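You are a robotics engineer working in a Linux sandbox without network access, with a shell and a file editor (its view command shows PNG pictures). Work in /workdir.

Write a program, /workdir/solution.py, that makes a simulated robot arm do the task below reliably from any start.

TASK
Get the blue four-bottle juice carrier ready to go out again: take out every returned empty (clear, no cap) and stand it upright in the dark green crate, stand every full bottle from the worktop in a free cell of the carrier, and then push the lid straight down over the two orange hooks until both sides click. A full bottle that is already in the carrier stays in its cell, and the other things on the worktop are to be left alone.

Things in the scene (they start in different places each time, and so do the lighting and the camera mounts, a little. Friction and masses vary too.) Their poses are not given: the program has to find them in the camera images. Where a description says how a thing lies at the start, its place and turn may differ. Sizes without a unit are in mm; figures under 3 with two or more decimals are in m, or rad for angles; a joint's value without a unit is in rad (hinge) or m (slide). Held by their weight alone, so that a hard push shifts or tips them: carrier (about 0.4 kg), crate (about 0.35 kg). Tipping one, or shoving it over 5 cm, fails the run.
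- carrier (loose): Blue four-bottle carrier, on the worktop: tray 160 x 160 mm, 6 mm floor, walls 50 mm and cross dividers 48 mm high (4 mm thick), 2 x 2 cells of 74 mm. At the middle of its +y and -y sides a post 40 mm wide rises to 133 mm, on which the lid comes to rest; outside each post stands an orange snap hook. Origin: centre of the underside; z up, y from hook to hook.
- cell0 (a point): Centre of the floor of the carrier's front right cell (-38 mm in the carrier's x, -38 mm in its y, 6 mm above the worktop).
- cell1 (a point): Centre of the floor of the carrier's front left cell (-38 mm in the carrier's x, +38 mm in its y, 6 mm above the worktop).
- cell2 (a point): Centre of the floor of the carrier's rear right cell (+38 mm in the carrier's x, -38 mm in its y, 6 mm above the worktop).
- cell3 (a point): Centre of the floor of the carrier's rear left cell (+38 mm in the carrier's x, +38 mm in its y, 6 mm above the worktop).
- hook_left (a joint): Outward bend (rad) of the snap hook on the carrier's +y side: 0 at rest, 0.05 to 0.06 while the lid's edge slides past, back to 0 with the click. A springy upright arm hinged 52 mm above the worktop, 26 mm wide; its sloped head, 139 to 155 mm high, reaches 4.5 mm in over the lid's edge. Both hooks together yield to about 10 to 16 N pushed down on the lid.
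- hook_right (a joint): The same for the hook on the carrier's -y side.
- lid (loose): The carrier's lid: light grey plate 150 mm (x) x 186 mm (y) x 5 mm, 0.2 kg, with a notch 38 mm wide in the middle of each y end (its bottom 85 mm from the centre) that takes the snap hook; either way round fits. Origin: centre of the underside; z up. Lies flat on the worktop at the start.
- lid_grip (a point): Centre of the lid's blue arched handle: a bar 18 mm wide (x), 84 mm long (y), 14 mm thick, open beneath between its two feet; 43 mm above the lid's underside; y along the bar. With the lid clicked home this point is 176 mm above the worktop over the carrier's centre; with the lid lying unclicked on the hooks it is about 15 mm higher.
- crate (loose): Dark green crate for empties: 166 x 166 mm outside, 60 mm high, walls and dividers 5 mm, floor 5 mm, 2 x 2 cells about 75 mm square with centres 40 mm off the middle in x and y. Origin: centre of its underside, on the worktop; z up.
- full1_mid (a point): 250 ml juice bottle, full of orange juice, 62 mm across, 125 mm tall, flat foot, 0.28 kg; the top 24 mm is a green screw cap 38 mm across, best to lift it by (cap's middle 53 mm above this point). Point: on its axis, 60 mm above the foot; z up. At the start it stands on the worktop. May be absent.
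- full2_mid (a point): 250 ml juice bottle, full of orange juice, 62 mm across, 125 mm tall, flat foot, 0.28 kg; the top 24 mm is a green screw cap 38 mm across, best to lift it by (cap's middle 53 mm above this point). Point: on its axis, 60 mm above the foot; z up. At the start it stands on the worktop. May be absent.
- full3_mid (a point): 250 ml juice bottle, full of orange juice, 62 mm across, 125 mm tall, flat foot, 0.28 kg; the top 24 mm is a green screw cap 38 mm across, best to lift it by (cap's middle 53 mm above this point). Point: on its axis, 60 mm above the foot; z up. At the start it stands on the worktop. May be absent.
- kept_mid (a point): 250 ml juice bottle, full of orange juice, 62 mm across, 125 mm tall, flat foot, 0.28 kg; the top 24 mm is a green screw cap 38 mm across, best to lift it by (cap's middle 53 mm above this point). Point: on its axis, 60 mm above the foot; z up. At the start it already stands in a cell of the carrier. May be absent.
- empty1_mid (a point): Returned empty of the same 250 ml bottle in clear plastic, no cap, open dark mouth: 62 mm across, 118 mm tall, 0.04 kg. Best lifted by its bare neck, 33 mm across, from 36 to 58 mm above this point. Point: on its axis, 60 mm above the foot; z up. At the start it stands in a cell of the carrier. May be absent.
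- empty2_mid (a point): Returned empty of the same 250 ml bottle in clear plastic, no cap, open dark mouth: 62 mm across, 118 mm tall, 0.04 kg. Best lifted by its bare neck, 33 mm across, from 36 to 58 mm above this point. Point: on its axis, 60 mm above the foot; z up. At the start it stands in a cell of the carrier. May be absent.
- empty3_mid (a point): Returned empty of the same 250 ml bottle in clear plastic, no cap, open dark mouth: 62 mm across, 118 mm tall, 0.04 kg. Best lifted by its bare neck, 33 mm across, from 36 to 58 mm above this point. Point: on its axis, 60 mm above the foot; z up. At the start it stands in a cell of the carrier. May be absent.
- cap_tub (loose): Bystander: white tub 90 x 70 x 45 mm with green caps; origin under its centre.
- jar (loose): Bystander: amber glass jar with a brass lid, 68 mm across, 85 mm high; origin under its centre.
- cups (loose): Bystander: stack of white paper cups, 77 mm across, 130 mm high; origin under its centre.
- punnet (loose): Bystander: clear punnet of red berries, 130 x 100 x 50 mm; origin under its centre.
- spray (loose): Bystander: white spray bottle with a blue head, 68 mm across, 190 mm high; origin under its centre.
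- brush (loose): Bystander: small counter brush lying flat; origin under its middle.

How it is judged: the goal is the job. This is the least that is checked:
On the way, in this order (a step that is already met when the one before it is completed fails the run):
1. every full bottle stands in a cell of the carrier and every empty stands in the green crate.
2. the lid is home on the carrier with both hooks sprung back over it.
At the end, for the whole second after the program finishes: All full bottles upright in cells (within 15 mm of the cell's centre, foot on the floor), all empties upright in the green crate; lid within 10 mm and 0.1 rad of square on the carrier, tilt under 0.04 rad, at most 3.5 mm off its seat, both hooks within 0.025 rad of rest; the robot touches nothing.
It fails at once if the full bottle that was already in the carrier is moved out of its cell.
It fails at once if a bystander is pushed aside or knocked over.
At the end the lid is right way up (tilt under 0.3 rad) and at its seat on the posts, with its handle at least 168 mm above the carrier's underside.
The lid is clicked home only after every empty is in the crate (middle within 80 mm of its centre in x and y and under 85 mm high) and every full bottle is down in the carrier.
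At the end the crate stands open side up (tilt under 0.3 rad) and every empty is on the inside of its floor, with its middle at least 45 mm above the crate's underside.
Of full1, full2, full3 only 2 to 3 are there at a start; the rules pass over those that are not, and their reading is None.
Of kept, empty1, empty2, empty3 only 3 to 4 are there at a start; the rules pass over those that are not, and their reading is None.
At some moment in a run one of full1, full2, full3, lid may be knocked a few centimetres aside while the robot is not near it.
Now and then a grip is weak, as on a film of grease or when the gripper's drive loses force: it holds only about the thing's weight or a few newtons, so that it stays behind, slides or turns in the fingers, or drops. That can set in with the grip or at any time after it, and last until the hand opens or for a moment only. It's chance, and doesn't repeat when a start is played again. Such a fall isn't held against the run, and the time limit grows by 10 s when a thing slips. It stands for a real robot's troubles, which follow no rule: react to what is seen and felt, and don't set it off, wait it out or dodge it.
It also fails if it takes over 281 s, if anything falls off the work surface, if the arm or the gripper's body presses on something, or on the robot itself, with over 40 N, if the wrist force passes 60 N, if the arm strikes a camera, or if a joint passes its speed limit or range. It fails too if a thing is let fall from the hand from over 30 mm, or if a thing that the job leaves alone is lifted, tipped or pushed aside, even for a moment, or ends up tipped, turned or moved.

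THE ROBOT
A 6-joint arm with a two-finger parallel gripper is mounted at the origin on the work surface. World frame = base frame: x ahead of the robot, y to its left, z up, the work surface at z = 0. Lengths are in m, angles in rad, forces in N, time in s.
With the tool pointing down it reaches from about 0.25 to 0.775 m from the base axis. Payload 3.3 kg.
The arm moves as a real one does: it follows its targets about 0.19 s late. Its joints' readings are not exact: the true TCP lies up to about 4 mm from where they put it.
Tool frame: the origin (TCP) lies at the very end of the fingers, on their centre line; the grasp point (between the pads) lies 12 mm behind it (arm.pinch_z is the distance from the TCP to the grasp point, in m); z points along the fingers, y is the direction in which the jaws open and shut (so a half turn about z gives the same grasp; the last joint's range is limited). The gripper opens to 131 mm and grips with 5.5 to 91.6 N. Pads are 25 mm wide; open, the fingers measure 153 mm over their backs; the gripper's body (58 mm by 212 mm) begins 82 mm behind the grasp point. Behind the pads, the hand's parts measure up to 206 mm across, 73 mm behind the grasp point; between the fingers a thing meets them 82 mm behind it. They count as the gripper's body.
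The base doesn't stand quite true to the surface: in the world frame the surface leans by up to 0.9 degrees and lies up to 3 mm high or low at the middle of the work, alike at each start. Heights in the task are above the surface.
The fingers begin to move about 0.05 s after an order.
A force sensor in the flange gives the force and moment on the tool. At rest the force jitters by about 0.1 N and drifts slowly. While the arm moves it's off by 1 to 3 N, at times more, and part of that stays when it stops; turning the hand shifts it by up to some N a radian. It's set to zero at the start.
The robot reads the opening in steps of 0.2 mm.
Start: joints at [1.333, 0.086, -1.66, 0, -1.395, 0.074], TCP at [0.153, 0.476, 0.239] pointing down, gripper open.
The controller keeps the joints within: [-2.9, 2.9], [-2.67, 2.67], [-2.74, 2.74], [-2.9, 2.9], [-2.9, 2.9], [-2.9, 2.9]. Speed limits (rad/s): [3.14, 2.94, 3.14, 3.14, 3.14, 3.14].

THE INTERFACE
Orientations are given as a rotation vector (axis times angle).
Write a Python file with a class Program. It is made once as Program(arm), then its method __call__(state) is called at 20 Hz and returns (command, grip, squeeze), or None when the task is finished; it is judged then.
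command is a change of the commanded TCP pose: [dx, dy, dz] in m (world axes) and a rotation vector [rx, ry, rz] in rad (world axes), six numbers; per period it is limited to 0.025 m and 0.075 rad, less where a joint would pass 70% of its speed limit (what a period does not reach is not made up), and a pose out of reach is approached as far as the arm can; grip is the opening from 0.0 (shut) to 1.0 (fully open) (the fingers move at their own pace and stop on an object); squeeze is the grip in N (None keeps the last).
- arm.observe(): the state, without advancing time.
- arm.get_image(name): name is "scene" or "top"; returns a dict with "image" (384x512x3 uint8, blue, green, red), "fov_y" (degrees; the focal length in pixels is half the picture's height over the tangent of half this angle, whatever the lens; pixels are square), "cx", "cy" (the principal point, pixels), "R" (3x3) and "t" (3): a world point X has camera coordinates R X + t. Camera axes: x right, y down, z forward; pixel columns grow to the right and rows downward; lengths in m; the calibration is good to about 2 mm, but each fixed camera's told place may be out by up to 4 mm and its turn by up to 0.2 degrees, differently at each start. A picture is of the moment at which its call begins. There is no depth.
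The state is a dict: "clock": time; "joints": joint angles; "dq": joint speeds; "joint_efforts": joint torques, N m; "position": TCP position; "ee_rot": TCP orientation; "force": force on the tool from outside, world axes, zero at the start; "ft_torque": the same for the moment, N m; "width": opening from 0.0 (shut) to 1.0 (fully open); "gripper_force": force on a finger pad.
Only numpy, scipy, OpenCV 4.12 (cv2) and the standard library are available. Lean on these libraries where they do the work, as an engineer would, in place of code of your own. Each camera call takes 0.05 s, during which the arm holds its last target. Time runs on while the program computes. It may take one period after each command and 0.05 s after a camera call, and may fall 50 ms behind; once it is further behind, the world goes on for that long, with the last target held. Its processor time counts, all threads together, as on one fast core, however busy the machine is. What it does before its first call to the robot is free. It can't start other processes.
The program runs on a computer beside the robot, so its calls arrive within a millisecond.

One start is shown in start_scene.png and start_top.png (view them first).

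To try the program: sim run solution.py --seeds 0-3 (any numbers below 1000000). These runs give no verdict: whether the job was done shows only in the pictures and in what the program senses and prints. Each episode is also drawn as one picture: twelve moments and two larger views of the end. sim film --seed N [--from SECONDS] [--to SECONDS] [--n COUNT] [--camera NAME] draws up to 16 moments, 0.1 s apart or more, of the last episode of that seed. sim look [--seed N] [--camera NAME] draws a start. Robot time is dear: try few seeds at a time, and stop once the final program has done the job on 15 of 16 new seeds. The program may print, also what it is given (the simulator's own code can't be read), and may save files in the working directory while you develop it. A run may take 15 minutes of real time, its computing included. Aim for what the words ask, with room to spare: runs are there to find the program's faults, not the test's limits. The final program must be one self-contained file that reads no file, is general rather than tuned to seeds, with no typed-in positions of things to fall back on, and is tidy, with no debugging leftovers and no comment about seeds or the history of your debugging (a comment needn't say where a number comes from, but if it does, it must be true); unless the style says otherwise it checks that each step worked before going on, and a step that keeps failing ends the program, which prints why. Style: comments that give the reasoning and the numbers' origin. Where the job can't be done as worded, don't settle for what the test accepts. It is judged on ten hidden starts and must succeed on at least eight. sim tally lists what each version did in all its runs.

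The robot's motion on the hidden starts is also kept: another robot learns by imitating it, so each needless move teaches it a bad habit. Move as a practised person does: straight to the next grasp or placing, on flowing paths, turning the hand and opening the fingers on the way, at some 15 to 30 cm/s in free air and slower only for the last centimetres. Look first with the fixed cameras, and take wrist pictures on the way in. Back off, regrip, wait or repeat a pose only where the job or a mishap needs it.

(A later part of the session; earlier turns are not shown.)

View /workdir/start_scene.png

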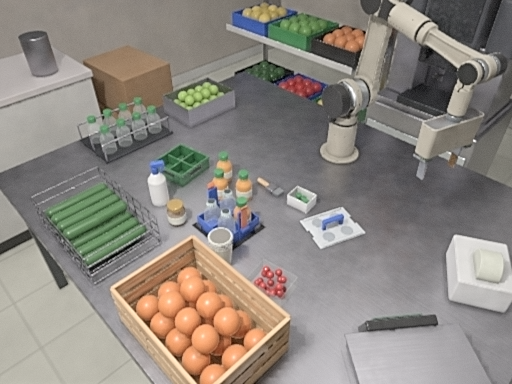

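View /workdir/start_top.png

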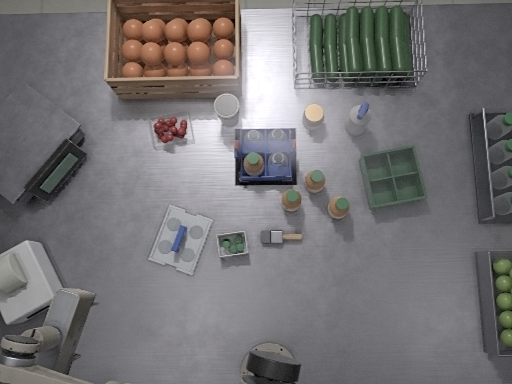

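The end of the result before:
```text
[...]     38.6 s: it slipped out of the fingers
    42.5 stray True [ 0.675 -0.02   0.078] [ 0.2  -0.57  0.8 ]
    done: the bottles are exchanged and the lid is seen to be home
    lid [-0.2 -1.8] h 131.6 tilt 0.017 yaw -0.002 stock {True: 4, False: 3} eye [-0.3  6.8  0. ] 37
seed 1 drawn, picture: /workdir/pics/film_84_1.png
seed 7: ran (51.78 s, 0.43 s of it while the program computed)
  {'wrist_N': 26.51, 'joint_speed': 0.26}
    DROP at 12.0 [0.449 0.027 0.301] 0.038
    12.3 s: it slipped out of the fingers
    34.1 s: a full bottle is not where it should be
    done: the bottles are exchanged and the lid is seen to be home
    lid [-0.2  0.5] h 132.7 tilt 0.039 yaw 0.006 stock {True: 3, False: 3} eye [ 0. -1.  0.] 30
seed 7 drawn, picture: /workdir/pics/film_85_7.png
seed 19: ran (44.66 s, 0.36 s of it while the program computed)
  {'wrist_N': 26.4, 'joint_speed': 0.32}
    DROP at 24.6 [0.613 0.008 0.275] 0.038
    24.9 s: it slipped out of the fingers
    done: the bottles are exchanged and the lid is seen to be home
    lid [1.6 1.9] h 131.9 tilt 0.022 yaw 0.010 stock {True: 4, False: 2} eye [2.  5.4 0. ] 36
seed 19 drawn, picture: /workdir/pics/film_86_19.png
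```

```bash
cd /workdir && sed -n 1,560p solution.py
```

```bash
cd /workdir && sed -n 561,1080p solution.py
```

```bash
cd /workdir && sed -n 1081,1600p solution.py
```

```text
"""Refill the juice carrier: empties to the crate, full bottles to the cells, lid clicked home.

Things are found by fitting their known outlines to the top camera's picture.  That camera's
told pose can be out by more than a cell's 6 mm of play, so the hand is fitted too, in pictures
taken on the way, which ties what the camera sees to what the joints read.  The job is written
as generators that yield one command per period; whatever goes wrong raises a Mishap, after
which the arm clears the view, looks again and carries on from what it finds.

Lengths are in m, angles in rad, forces in N.  Sizes of things are those of the task sheet
unless a comment says otherwise.  A flat pose is (x, y, yaw); "axes" are rotation matrices.
"""
import math
from dataclasses import dataclass
from functools import cached_property
from itertools import product

import cv2
import numpy as np
from scipy.linalg import block_diag
from scipy.spatial.transform import Rotation

cv2.setNumThreads(1)

PERIOD = 0.05
FULL_OPENING = 0.131
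PINCH = 0.012  # from the fingertips (the TCP) back to the grasp point
UP = np.array([0.0, 0.0, 1.0])
QUADRANTS = np.array([[-1, -1], [-1, 1], [1, -1], [1, 1]])

# Arm geometry, fitted to logged joint and TCP readings; the wrist length is read off pictures.
UPPER_ARM, FOREARM, SIDE_OFFSET = 0.392, 0.473, 0.037
WRIST_LENGTH, SHOULDER_HEIGHT = 0.375, 0.306

BOTTLE_RADIUS, BOTTLE_MIDDLE = 0.031, 0.060
CAP_MIDDLE = 0.116      # where a cap's colour centres: between its middle and its brighter top face
BOTTLE_GRIP = 0.104     # fingertips above the foot: pads on the cap or neck, 8 mm off the shoulder
LID_GRIP = 0.031        # fingertips above the lid's underside: grasp point mid-handle
LID_RADIUS, LID_SEAT, HOOK_TOP = 0.120, 0.133, 0.155
SPRAY_TOP = 0.190
CLUTTER_TOP = 0.131     # a bottle in a cell; only the hooks, the spray and a raised lid are taller
HEADROOM = 0.016

BOTTLE_OPENING = 0.060  # 11 mm each side of a cap, and still clear of the next cell's bottle
BODY_OPENING = 0.084    # the same gaps round a bottle's body
LID_OPENING = 0.070
# Contact with this arm is stiff and it answers 0.2 s late, so a bottle's grip is the fuse: firm
# enough to carry, light enough to slide before the wrist's limit.  The firm grip is for what
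# must not pivot between the pads: the lid on the hooks, and a level bottle held by its end.
EMPTY_SQUEEZE, FULL_SQUEEZE, FIRM_SQUEEZE = 10.0, 16.0, 40.0
TOUCH_FORCE = 7.0       # twice the force sensor's error in motion
SEAT_FORCE = 25.0       # well over the hooks' 16 N plus the lid's 2 N weight

CRUISE, ACCELERATION, TURN_RATE = 0.27, 0.8, 0.95
MAX_LEAN = 0.85         # of the hand, beyond which its body gets too near the worktop
MAX_ROUNDS = 10


class Mishap(Exception):
    """A step did not go as planned; look again, first at the site if given, and go on from there."""

    def __init__(self, reason, site=None):
        super().__init__(reason)
        self.site = site


class Blocked(Mishap):
    """The hand, or what it holds, met something on the way down."""


class WeakGrip(Mishap):
    """The pads press less than they were told to."""


class GiveUp(Exception):
    """The job cannot be finished."""


# ---------------------------------------------------------------- geometry

def surface(xy):
    """Height of the worktop as the joints read it, from touching it with the fingertips."""
    return -0.0003 + 0.0047 * np.asarray(xy)[..., 1]


def at(xy, height):
    """The points at a height above the worktop."""
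    xy = np.asarray(xy, float)[..., :2]
    return np.concatenate([xy, (surface(xy) + height)[..., None]], axis=-1)


def turn(yaw):
    c, s = np.cos(yaw), np.sin(yaw)
    return np.array([[c, -s], [s, c]])


def rotation(vector):
    return Rotation.from_rotvec(vector).as_matrix()


def yawed(yaw):
    return rotation(np.multiply.outer(yaw, UP))


def aligning(a, b):
    """The least rotation that takes direction a to direction b."""
    return Rotation.align_vectors([b], [a])[0].as_matrix()


def place(pose, local):
    return np.asarray(local) @ turn(pose[2]).T + pose[:2]


def dist(a, b):
    """Distance in plan."""
    return np.linalg.norm(np.asarray(a)[..., :2] - np.asarray(b)[..., :2], axis=-1)


def unit(v):
    return v / np.linalg.norm(v, axis=-1, keepdims=True)


def grid(*axes):
    return np.stack(np.meshgrid(*axes, indexing="ij"), axis=-1)


def ring(radius, count=24):
    angle = np.arange(count) * 2 * np.pi / count
    return radius * np.c_[np.cos(angle), np.sin(angle)]


def half_turn(angle):
    """The smallest equivalent of an angle, for things that look alike turned half round."""
    return (angle + np.pi / 2) % np.pi - np.pi / 2


def hand_axes(yaw):
    """The hand pointing down, its jaws opening along the given heading."""
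    c, s = np.cos(yaw), np.sin(yaw)
    return np.array([[-s, c, 0.0], [c, s, 0.0], [0.0, 0.0, -1.0]])


def jaw_yaw(axes):
    return np.arctan2(axes[1, 1], axes[0, 1])


def either_way(axes):
    """The two hand attitudes that give the same grasp."""
    return [axes, axes * [-1, -1, 1]]


def arm_angles(wrist):
    """Base heading, upper arm's lean and elbow bend that put the wrist at these points."""
    reach = np.hypot(wrist[..., 0], wrist[..., 1])
    rise = wrist[..., 2] - SHOULDER_HEIGHT
    base = np.arctan2(wrist[..., 1], wrist[..., 0]) + SIDE_OFFSET / reach
    cosine = (reach ** 2 + rise ** 2 - UPPER_ARM ** 2 - FOREARM ** 2) / (2 * UPPER_ARM * FOREARM)
    bend = np.arccos(np.clip(cosine, -1, 1))
    lean = np.arctan2(reach, rise) - np.arctan2(FOREARM * np.sin(bend), UPPER_ARM + FOREARM * np.cos(bend))
    return np.stack([base, lean, bend], axis=-1)


def joint_angles(points, axes):
    """All six joints, up to sign, for each of a run of TCP poses."""
    arm = arm_angles(points - axes[:, :, 2] * WRIST_LENGTH)
    forearm = Rotation.from_euler("ZY", np.c_[arm[:, 0], arm[:, 1] + arm[:, 2]])
    return np.c_[arm, (forearm.inv() * Rotation.from_matrix(axes * [-1, -1, 1])).as_euler("ZYZ")]


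def within_range(joints):
    """Inside the joint limits, and clear of the stretched elbow and the straight wrist."""
    return np.all((joints > [-2.7, -2.5, 0.3, -2.0, 0.3, -2.7]) & (joints < [2.7, 2.5, 2.6, 2.0, 2.7, 2.7]))


def in_work_area(xy):
    """Roughly the arm's reach, short of the racks and boxes that line the worktop."""
    return xy[0] > 0.05 and 0.15 < np.hypot(xy[0], xy[1]) < 0.87 and abs(xy[1]) < 0.61


# ---------------------------------------------------------------- pictures

class View:
    """One picture: its projection, and colour channels scaled so that the worktop is grey 100."""

    def __init__(self, shot, shift=(0.0, 0.0)):
        self.image = image = shot["image"]
        self.R, self.t = shot["R"], shot["t"]
        self.eye = -self.R.T @ self.t
        self.focal = image.shape[0] / 2 / np.tan(np.radians(shot["fov_y"]) / 2)
        self.centre = np.array([shot["cx"], shot["cy"]]) + shift
        worktop = at(grid(np.linspace(0.25, 0.75, 15), np.linspace(-0.5, 0.5, 30)), 0.0)
        grey = np.median(self.sample(image, worktop), axis=(0, 1))
        b, g, r = (channel * np.float32(100.0 / level) for channel, level in zip(cv2.split(image), grey))
        self.b, self.g = b, g
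        self.luma = 0.114 * b + 0.587 * g + 0.299 * r
        self.warmth = r - b
        self.greenness = g - (r + b) / 2  # near zero for grey and for juice alike
        # Hues as a share of the light, which is blurred about as much as the cameras blur colour.
        light = cv2.GaussianBlur(self.luma, (0, 0), 1.3) + 15
        self.green = (g - np.maximum(r, b)) / light
        self.blue = (b - np.maximum(r, g)) / light
        self.orange = np.minimum(r - g, (r - b) / 2) / light
        self.hidden = np.zeros(self.luma.shape, np.uint8)  # pixels that the arm covers

    @cached_property
    def tones(self):
        """Logarithms of the colours, offset so that the noise in the shadows stays small."""
        return np.log(cv2.GaussianBlur(np.float32(self.image), (0, 0), 0.8) + 30)

    @cached_property
    def busy(self):
        """Pixels with an edge stronger than the worktop's grain and soft shadows have."""
        return np.float32(edge_field(self.tones)[..., 2] > 0.04 ** 2)

    def project(self, points):
        q = points @ self.R.T + self.t
        return self.centre + self.focal * q[..., :2] / q[..., 2:]

    def lift(self, pixels, height):
        """Plan position of what is seen at these pixels, given its height."""
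        uv = (np.asarray(pixels) - self.centre) / self.focal
        ray = np.concatenate([uv, np.ones_like(uv[..., :1])], axis=-1) @ self.R
        xy = np.zeros_like(uv)
        for _ in range(2):
            xy = self.eye[:2] + ray[..., :2] * ((surface(xy) + height - self.eye[2]) / ray[..., 2])[..., None]
        return xy

    def regauge(self, xy, assumed, height):
        """Plan position of something first placed at an assumed height, given its true height."""
        return self.lift(self.project(at(xy, assumed)), height)

    @staticmethod
    def read(channel, pixels):
        flat = pixels.astype(np.float32).reshape(-1, pixels.shape[-2], 2)
        values = cv2.remap(channel, flat, None, cv2.INTER_LINEAR, borderMode=cv2.BORDER_REPLICATE)
        return values.reshape(pixels.shape[:-1] + channel.shape[2:])

    def sample(self, channel, points):
        return self.read(channel, self.project(points))

    def blobs(self, mask, height, least, most=np.inf):
        """Plan positions of the pixels of each patch in the work area, largest patch first."""
        _, labels, stats, _ = cv2.connectedComponentsWithStats(mask.astype(np.uint8))
        found = []
        for label, (x, y, w, h, area) in enumerate(stats):
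            if label and least <= area <= most:
                xy = self.lift(np.argwhere(labels[y:y + h, x:x + w] == label)[:, ::-1] + [x, y], height)
                if in_work_area(xy.mean(axis=0)):
                    found.append(xy)
        return sorted(found, key=len, reverse=True)

    def mask(self, solids):
        """The pixels covered by convex solids, each given by its corners."""
        mask = np.zeros(self.luma.shape, np.uint8)
        for corners in solids:
            cv2.fillConvexPoly(mask, cv2.convexHull(self.project(corners).round().astype(np.int32)), 255)
        return mask

    def sees(self, xy, height, radius):
        """Whether a level disc is wholly in view."""
        return not self.sample(self.hidden, at(xy + np.vstack([ring(radius), [0, 0]]), height)).any()

    def visible(self, edges, origin, axes, hidden=None, share=0.25):
        """The parts of an edge set that are in view; None if these are too small a share of it."""
        hidden = self.hidden if hidden is None else hidden
        parts = [(outline[self.sample(hidden, origin + outline[:, :3] @ axes.T) == 0], *rest) for outline, *rest in edges]
        enough = sum(len(part[0]) for part in parts) > share * sum(len(edge[0]) for edge in edges)
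        return [part for part in parts if len(part[0])] if enough else None


def edge_field(tones):
    """Per pixel, the slope's square as a vector at twice its angle, so that sign is lost, and its size."""
    x, y = (cv2.Sobel(tones, cv2.CV_32F, *order) / 8 for order in ((1, 0), (0, 1)))
    return np.dstack([part.mean(axis=2) for part in (x * x - y * y, 2 * x * y, x * x + y * y)])


def box(origin, axes, *sides):
    return origin + grid(*sides).reshape(-1, 3) @ axes.T


def arm_solids(tcp, axes):
    """The arm as boxes, sized from pictures with a little to spare: hand and fingers first."""
    wrist = tcp - axes[:, 2] * WRIST_LENGTH
    base, lean, _ = arm_angles(wrist)
    plane = yawed(base)
    shoulder = plane @ [0.0, -SIDE_OFFSET, SHOULDER_HEIGHT]
    elbow = shoulder + plane @ [np.sin(lean), 0.0, np.cos(lean)] * UPPER_ARM

    def bar(start, end, *sides):
        return np.vstack([box(start, plane, *sides), box(end, plane, *sides)])

    return [box(tcp, axes, (-0.036, 0.036), (-0.113, 0.113), (-0.085, -0.21)),
            box(tcp, axes, (-0.016, 0.016), (-0.046, 0.046), (0.0, -0.09)),
            box(tcp, axes, (-0.032, 0.032), (-0.032, 0.032), (-0.21, -0.34)),
            box(wrist, plane, (-0.04, 0.04), (-0.015, 0.14), (-0.04, 0.04)),
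            bar(wrist, elbow, (-0.02, 0.02), (0.04, 0.09), (-0.03, 0.04)),
            bar(0.6 * wrist + 0.4 * elbow, elbow, (-0.02, 0.02), (0.0, 0.11), (-0.04, 0.05)),
            box(elbow, plane, (-0.07, 0.07), (0.0, 0.22), (-0.06, 0.06)),
            bar(shoulder, elbow, (-0.05, 0.05), (0.10, 0.17), (-0.05, 0.05))]


# ---------------------------------------------------------------- fitting outlines

# An outline has one row per sample: x, y, z and the outward normal's x, y, in the thing's frame.
# An edge set lists (outline, channel, sign, contrast): going outward the channel steps up (1),
# down (-1) or either way (0), and a step of that contrast earns half marks.

def rectangle(half_x, half_y, height, centre=(0, 0), corner=0.004, step=0.006):
    def spread(half):
        return np.linspace(corner - half, half - corner, int(2 * (half - corner) / step) + 2)

    rows = []
    for side in (-1, 1):
        rows += [(side * half_x, y, height, side, 0) for y in spread(half_y)]
        rows += [(x, side * half_y, height, 0, side) for x in spread(half_x)]
    return np.array(rows) + [*centre, 0, 0, 0]


def circle(radius, height, centre=(0, 0), count=24):
    return np.c_[centre + ring(radius, count), np.full(count, height), ring(1.0, count)]


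def cell_rims(pitch, half, height):
    return np.vstack([rectangle(half, half, height, q * pitch) for q in QUADRANTS])


def notched_plate():
    plate = rectangle(0.075, 0.093, 0.005)
    plate[np.abs(plate[:, 0]) < 0.019, 1] *= 0.085 / 0.093
    return plate


def hand_outline(inset, height):
    """The hand's 58 x 212 mm shell with its rounded corners; the short ends count double."""
    half, radius = np.array([0.029, 0.106]) - inset, 0.012 - inset
    sides = rectangle(*half, height, corner=radius, step=0.004)
    corners = [circle(radius, height, q * (half - radius), 16) for q in QUADRANTS]
    return np.vstack([sides, sides[sides[:, 3] == 0]]
                     + [c[(c[:, 3:] * q > 0.1).all(axis=1)] for c, q in zip(corners, QUADRANTS)])


# Measured in pictures: the black mat fixed under the carrier, the lid's four grey discs, the
# dark mouth of an empty, and the heights above the TCP of the hand's shell and its grey top.
CARRIER_EDGES = [(cell_rims(0.039, 0.037, 0.049), "b", 1, 15),
                 (rectangle(0.080, 0.080, 0.050), "b", -1, 15),
                 (rectangle(0.095, 0.0995, 0.001, step=0.003), "luma", 1, 30)]
CRATE_EDGES = [(cell_rims(0.04025, 0.03775, 0.060), "g", 1, 10),
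               (rectangle(0.083, 0.083, 0.060), "greenness", -1, 5)]
LID_EDGES = [(notched_plate(), "luma", 0, 15),
             (np.vstack([circle(0.021, 0.005, q * 0.038) for q in QUADRANTS]), "luma", 1, 5),
             (rectangle(0.009, 0.042, 0.047, corner=0.002, step=0.003), "warmth", 1, 15)]
MOUTH_EDGES = [(circle(0.0125, 0.118), "luma", 1, 15)]
HAND_TOP, HAND_SHELL, HAND_SHELL_BOTTOM = hand_outline(0.0035, 0.206), hand_outline(0.0, 0.205), 0.1045

# Scores (0 to 1) between what the real things and what their look-alikes reach in pictures.
TRAY_SCORE, LID_SCORE, MOUTH_SCORE, STRAY_SCORE = 0.18, 0.30, 0.48, 0.42


def edge_scores(view, edges, origin, axes, moves):
    """How well the edges match the picture after each small move (shift, rotation vector).

    The picture is read once along each sample's normal; a move only picks from that profile.
    """
    per_pixel, half_step = 6, 3
    total, count = 0.0, 0
    for outline, channel, sign, contrast in edges:
        arm = outline[:, :3] @ axes.T
        outward = outline[:, 3:] @ axes[:, :2].T
        pixels = view.project(origin + arm)
        jacobian = (view.project((origin + arm)[:, None] + 1e-4 * np.eye(3)) - pixels[:, None]) / 1e-4
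        across = unit(np.einsum("ni,nij->nj", np.cross(axes[:, 2], outward), jacobian)[:, ::-1] * [1, -1])
        gain = np.einsum("nij,nj->ni", jacobian, across)
        facing = np.sign(np.sum(gain * outward, axis=1, keepdims=True))
        across, gain = across * facing, gain * facing
        shifts = moves @ (np.c_[gain, np.cross(arm, gain)].T * per_pixel)
        reach = int(np.abs(shifts).max()) + half_step + 1
        offsets = np.arange(-reach, reach + 1) / per_pixel
        profile = view.read(getattr(view, channel), pixels[:, None] + across[:, None] * offsets[:, None])
        step = profile[:, 2 * half_step:] - profile[:, :-2 * half_step]
        step = step * sign if sign else np.abs(step)
        response = step / (np.abs(step) + contrast)
        index = (shifts + (reach - half_step + 0.5)).astype(np.intp) + np.arange(len(outline)) * response.shape[1]
        total = total + response.ravel()[index].sum(axis=1)
        count += len(outline)
    return total / count


def flat_moves(span, yaw_span=0.0, count=11):
    shifts = np.linspace(-span, span, count)
    yaws = np.linspace(-yaw_span, yaw_span, 7) if yaw_span else [0.0]
    return grid(shifts, shifts, [0.0], [0.0], [0.0], yaws).reshape(-1, 6)


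def fit(view, edges, pose, span, yaw_span=0.0, height=0.0, rounds=3):
    """Best flat pose near the given one, by ever finer grids, and its score."""
    pose = np.array(pose, float)
    for _ in range(rounds):
        moves = flat_moves(span, yaw_span, max(11, 1 + 2 * round(span / 0.0036)))  # steps of about a pixel at most
        scores = edge_scores(view, edges, at(pose, height), yawed(pose[2]), moves)
        pose += moves[scores.argmax(), [0, 1, 5]]
        span, yaw_span = span / 3, yaw_span / 3
    return pose, scores.max()


def score_at(view, edges, pose):
    return fit(view, edges, pose, 0.0007, 0.008, rounds=1)[1]


def fit_in_space(score, origin, axes, spreads):
    """Refine a pose by ever narrower sampling of score(origin, axes, moves)."""
    draws = np.random.default_rng(0).normal(size=(500, 6)) * spreads
    for shrink in 0.7 ** np.arange(7):
        scores = score(origin, axes, draws * shrink)
        move = draws[np.argsort(scores)[-10:]].mean(axis=0) * shrink
        origin, axes = origin + move[:3], rotation(move[3:]) @ axes
    return (origin, axes), scores.max()


def best(fits, least=-np.inf):
    """Of (pose, score) pairs the highest-scoring pose, if that is good enough."""
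    pose, score = max(fits, key=lambda found: found[1], default=(None, -np.inf))
    return pose if score > least else None


def bottle_silhouette(view, middles, axes, full):
    """Outlines of bottles with these middles and foot-to-top axes: pixels, normals, heights on the bottle."""
    # Height, radius and slope of the side, read off pictures of lying bottles.
    neck, top = (0.019, 0.125) if full else (0.0165, 0.118)
    side = [(z, BOTTLE_RADIUS, 0.0) for z in np.linspace(0.005, 0.065, 7)]
    side += [(0.073, 0.030, -0.3), (0.080, 0.027, -0.6), (0.088, 0.0215, -0.7), (0.103, neck, 0.0), (0.113, neck, 0.0)]
    z, radius, slope = np.array(side + [(0.0, BOTTLE_RADIUS, 0.0)] * 3 + [(top, neck, 0.0)] * 2).T
    pixels = view.project(middles)
    along = (view.project(middles + 1e-3 * axes) - pixels) / 1e-3
    size = radius * view.focal / (middles @ view.R[2] + view.t[2])[:, None]
    end_on = np.abs(np.sum(axes * unit(middles - view.eye), axis=1, keepdims=True)) + 1e-3
    # Each cross-section appears as an ellipse; `phase` is the sine of where the outline touches it.
    phase = np.clip(-slope * end_on / np.sqrt(np.maximum(1 - end_on ** 2, 1e-3)), -1, 1)
    phase[:, len(side):] = -0.5, -0.85, -0.98, 0.7, 0.97  # round the foot and the top
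    girth = np.sqrt(1 - phase ** 2)
    ahead = unit(along + 1e-9)[:, None]
    spine = pixels[:, None] + (z - BOTTLE_MIDDLE)[:, None] * along[:, None] + (size * end_on * phase)[..., None] * ahead
    points, normals = [], []
    for across in (ahead[..., ::-1] * [1, -1], ahead[..., ::-1] * [-1, 1]):
        points.append(spine + (size * girth)[..., None] * across)
        normals.append(unit((phase / end_on)[..., None] * ahead + girth[..., None] * across))
    return np.hstack(points), np.hstack(normals), np.tile(z, 2)


class Change:
    """What a picture shows that the same camera's first picture did not.

    Even a clear bottle stands out in the ratio of the two, where all that has stayed cancels.
    The solids of the bottles `known` to stand in the picture are left out, and those of the
    `original` bottles count less, since one that has gone leaves a ghost of its own shape.
    """

    def __init__(self, view, first, known=(), original=()):
        self.view = view
        self.open = (view.hidden | first.hidden | view.mask(known)) == 0
        floor = 0.01 ** 2  # about twice the noise in the slope
        field = edge_field(view.tones - first.tones)
        before, now = (edge_field(picture.tones)[..., 2] + 4 * floor for picture in (first, view))
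        fresh = np.minimum(now / before, np.where(view.mask(original), np.float32(0.6), np.float32(1))) * self.open
        self.edges = field[..., :2] * (fresh / (field[..., 2] + floor))[..., None]
        self.orange, self.green = (np.maximum(a - np.maximum(b, 0), 0) * self.open
                                   for a, b in ((view.orange, first.orange), (view.green, first.green)))

    def bottle_scores(self, middles, axes, full):
        """Evidence, from 0 to 1, for bottles at these poses."""
        points, normals, heights = bottle_silhouette(self.view, *np.broadcast_arrays(middles, axes), full)
        x, y = normals[..., 0], normals[..., 1]
        field = View.read(self.edges, points)
        evidence = np.mean(field[..., 0] * (x * x - y * y) + field[..., 1] * 2 * x * y, axis=1)
        if not full:
            return evidence

        def step(channel, where):
            inner, outer = (View.read(channel, points[:, where] + side * normals[:, where]) for side in (-1.5, 1.5))
            return np.mean((inner - outer) / (np.abs(inner - outer) + 0.06), axis=1)

        # A full one also has juice just inside its outline, except at the label, and a green cap.
        label, cap = (heights > 0.02) & (heights < 0.06), heights > 0.1
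        return 0.6 * evidence + 0.3 * step(self.orange, ~label & ~cap) + 0.2 * step(self.green, cap)


def ground_gap(middles, axes):
    """Height above the worktop of a bottle's lowest point: on its foot, its shoulder or its top."""
    rise = axes[..., 2, None]
    rims = np.array([-0.060, 0.012, 0.060]) * rise - np.array([0.031, 0.031, 0.018]) * np.sqrt(np.maximum(1 - rise ** 2, 0))
    return middles[..., 2] - surface(middles) + rims.min(axis=-1)


# ---------------------------------------------------------------- finding things

@dataclass(eq=False)
class Tray:
    pose: np.ndarray
    score: float  # of its edges in the first picture
    edges: list
    pitch: float
    floor: float
    rim: float
    glimpsed: bool = False  # the pose is from a partial view, and is to be refined

    def __post_init__(self):
        self.first_pose = self.pose

    @property
    def cells(self):
        return place(self.pose, QUADRANTS * self.pitch)

    def covers(self, xy, radius):
        """Whether a disc overlaps the tray in plan."""
        outside = np.abs((xy - self.pose[:2]) @ turn(self.pose[2])) - 2 * self.pitch - 0.003
        return np.linalg.norm(np.maximum(outside, 0)) < radius


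@dataclass(eq=False)
class Bottle:
    """A bottle standing on the worktop, or in a cell of a tray."""
    full: bool
    xy: np.ndarray
    tray: Tray = None
    cell: int = None

    @property
    def floor(self):
        return self.tray.floor if self.tray else 0.0

    @property
    def solid(self):
        """Corners of its hull, with a pixel to spare."""
        return np.vstack([at(self.xy + ring(radius, 12), self.floor + z)
                          for radius, z in ((0.035, 0.0), (0.035, 0.08), (0.023, 0.128))])

    @property
    def marks(self):
        """A colour, and points on the thing that show it."""
        return "green", at(self.xy + ring(0.009, 6), np.tile([0.110, 0.122], 3))


@dataclass(eq=False)
class Stray:
    """A bottle that has fallen over; axis points from its foot to its top."""
    full: bool
    middle: np.ndarray
    axis: np.ndarray


@dataclass(eq=False)
class Lid:
    origin: np.ndarray
    axes: np.ndarray

    @classmethod
    def flat(cls, pose, height=0.0):
        return cls(at(pose, height), yawed(pose[2]))

    @property
    def xy(self):
        return self.origin[:2]
```

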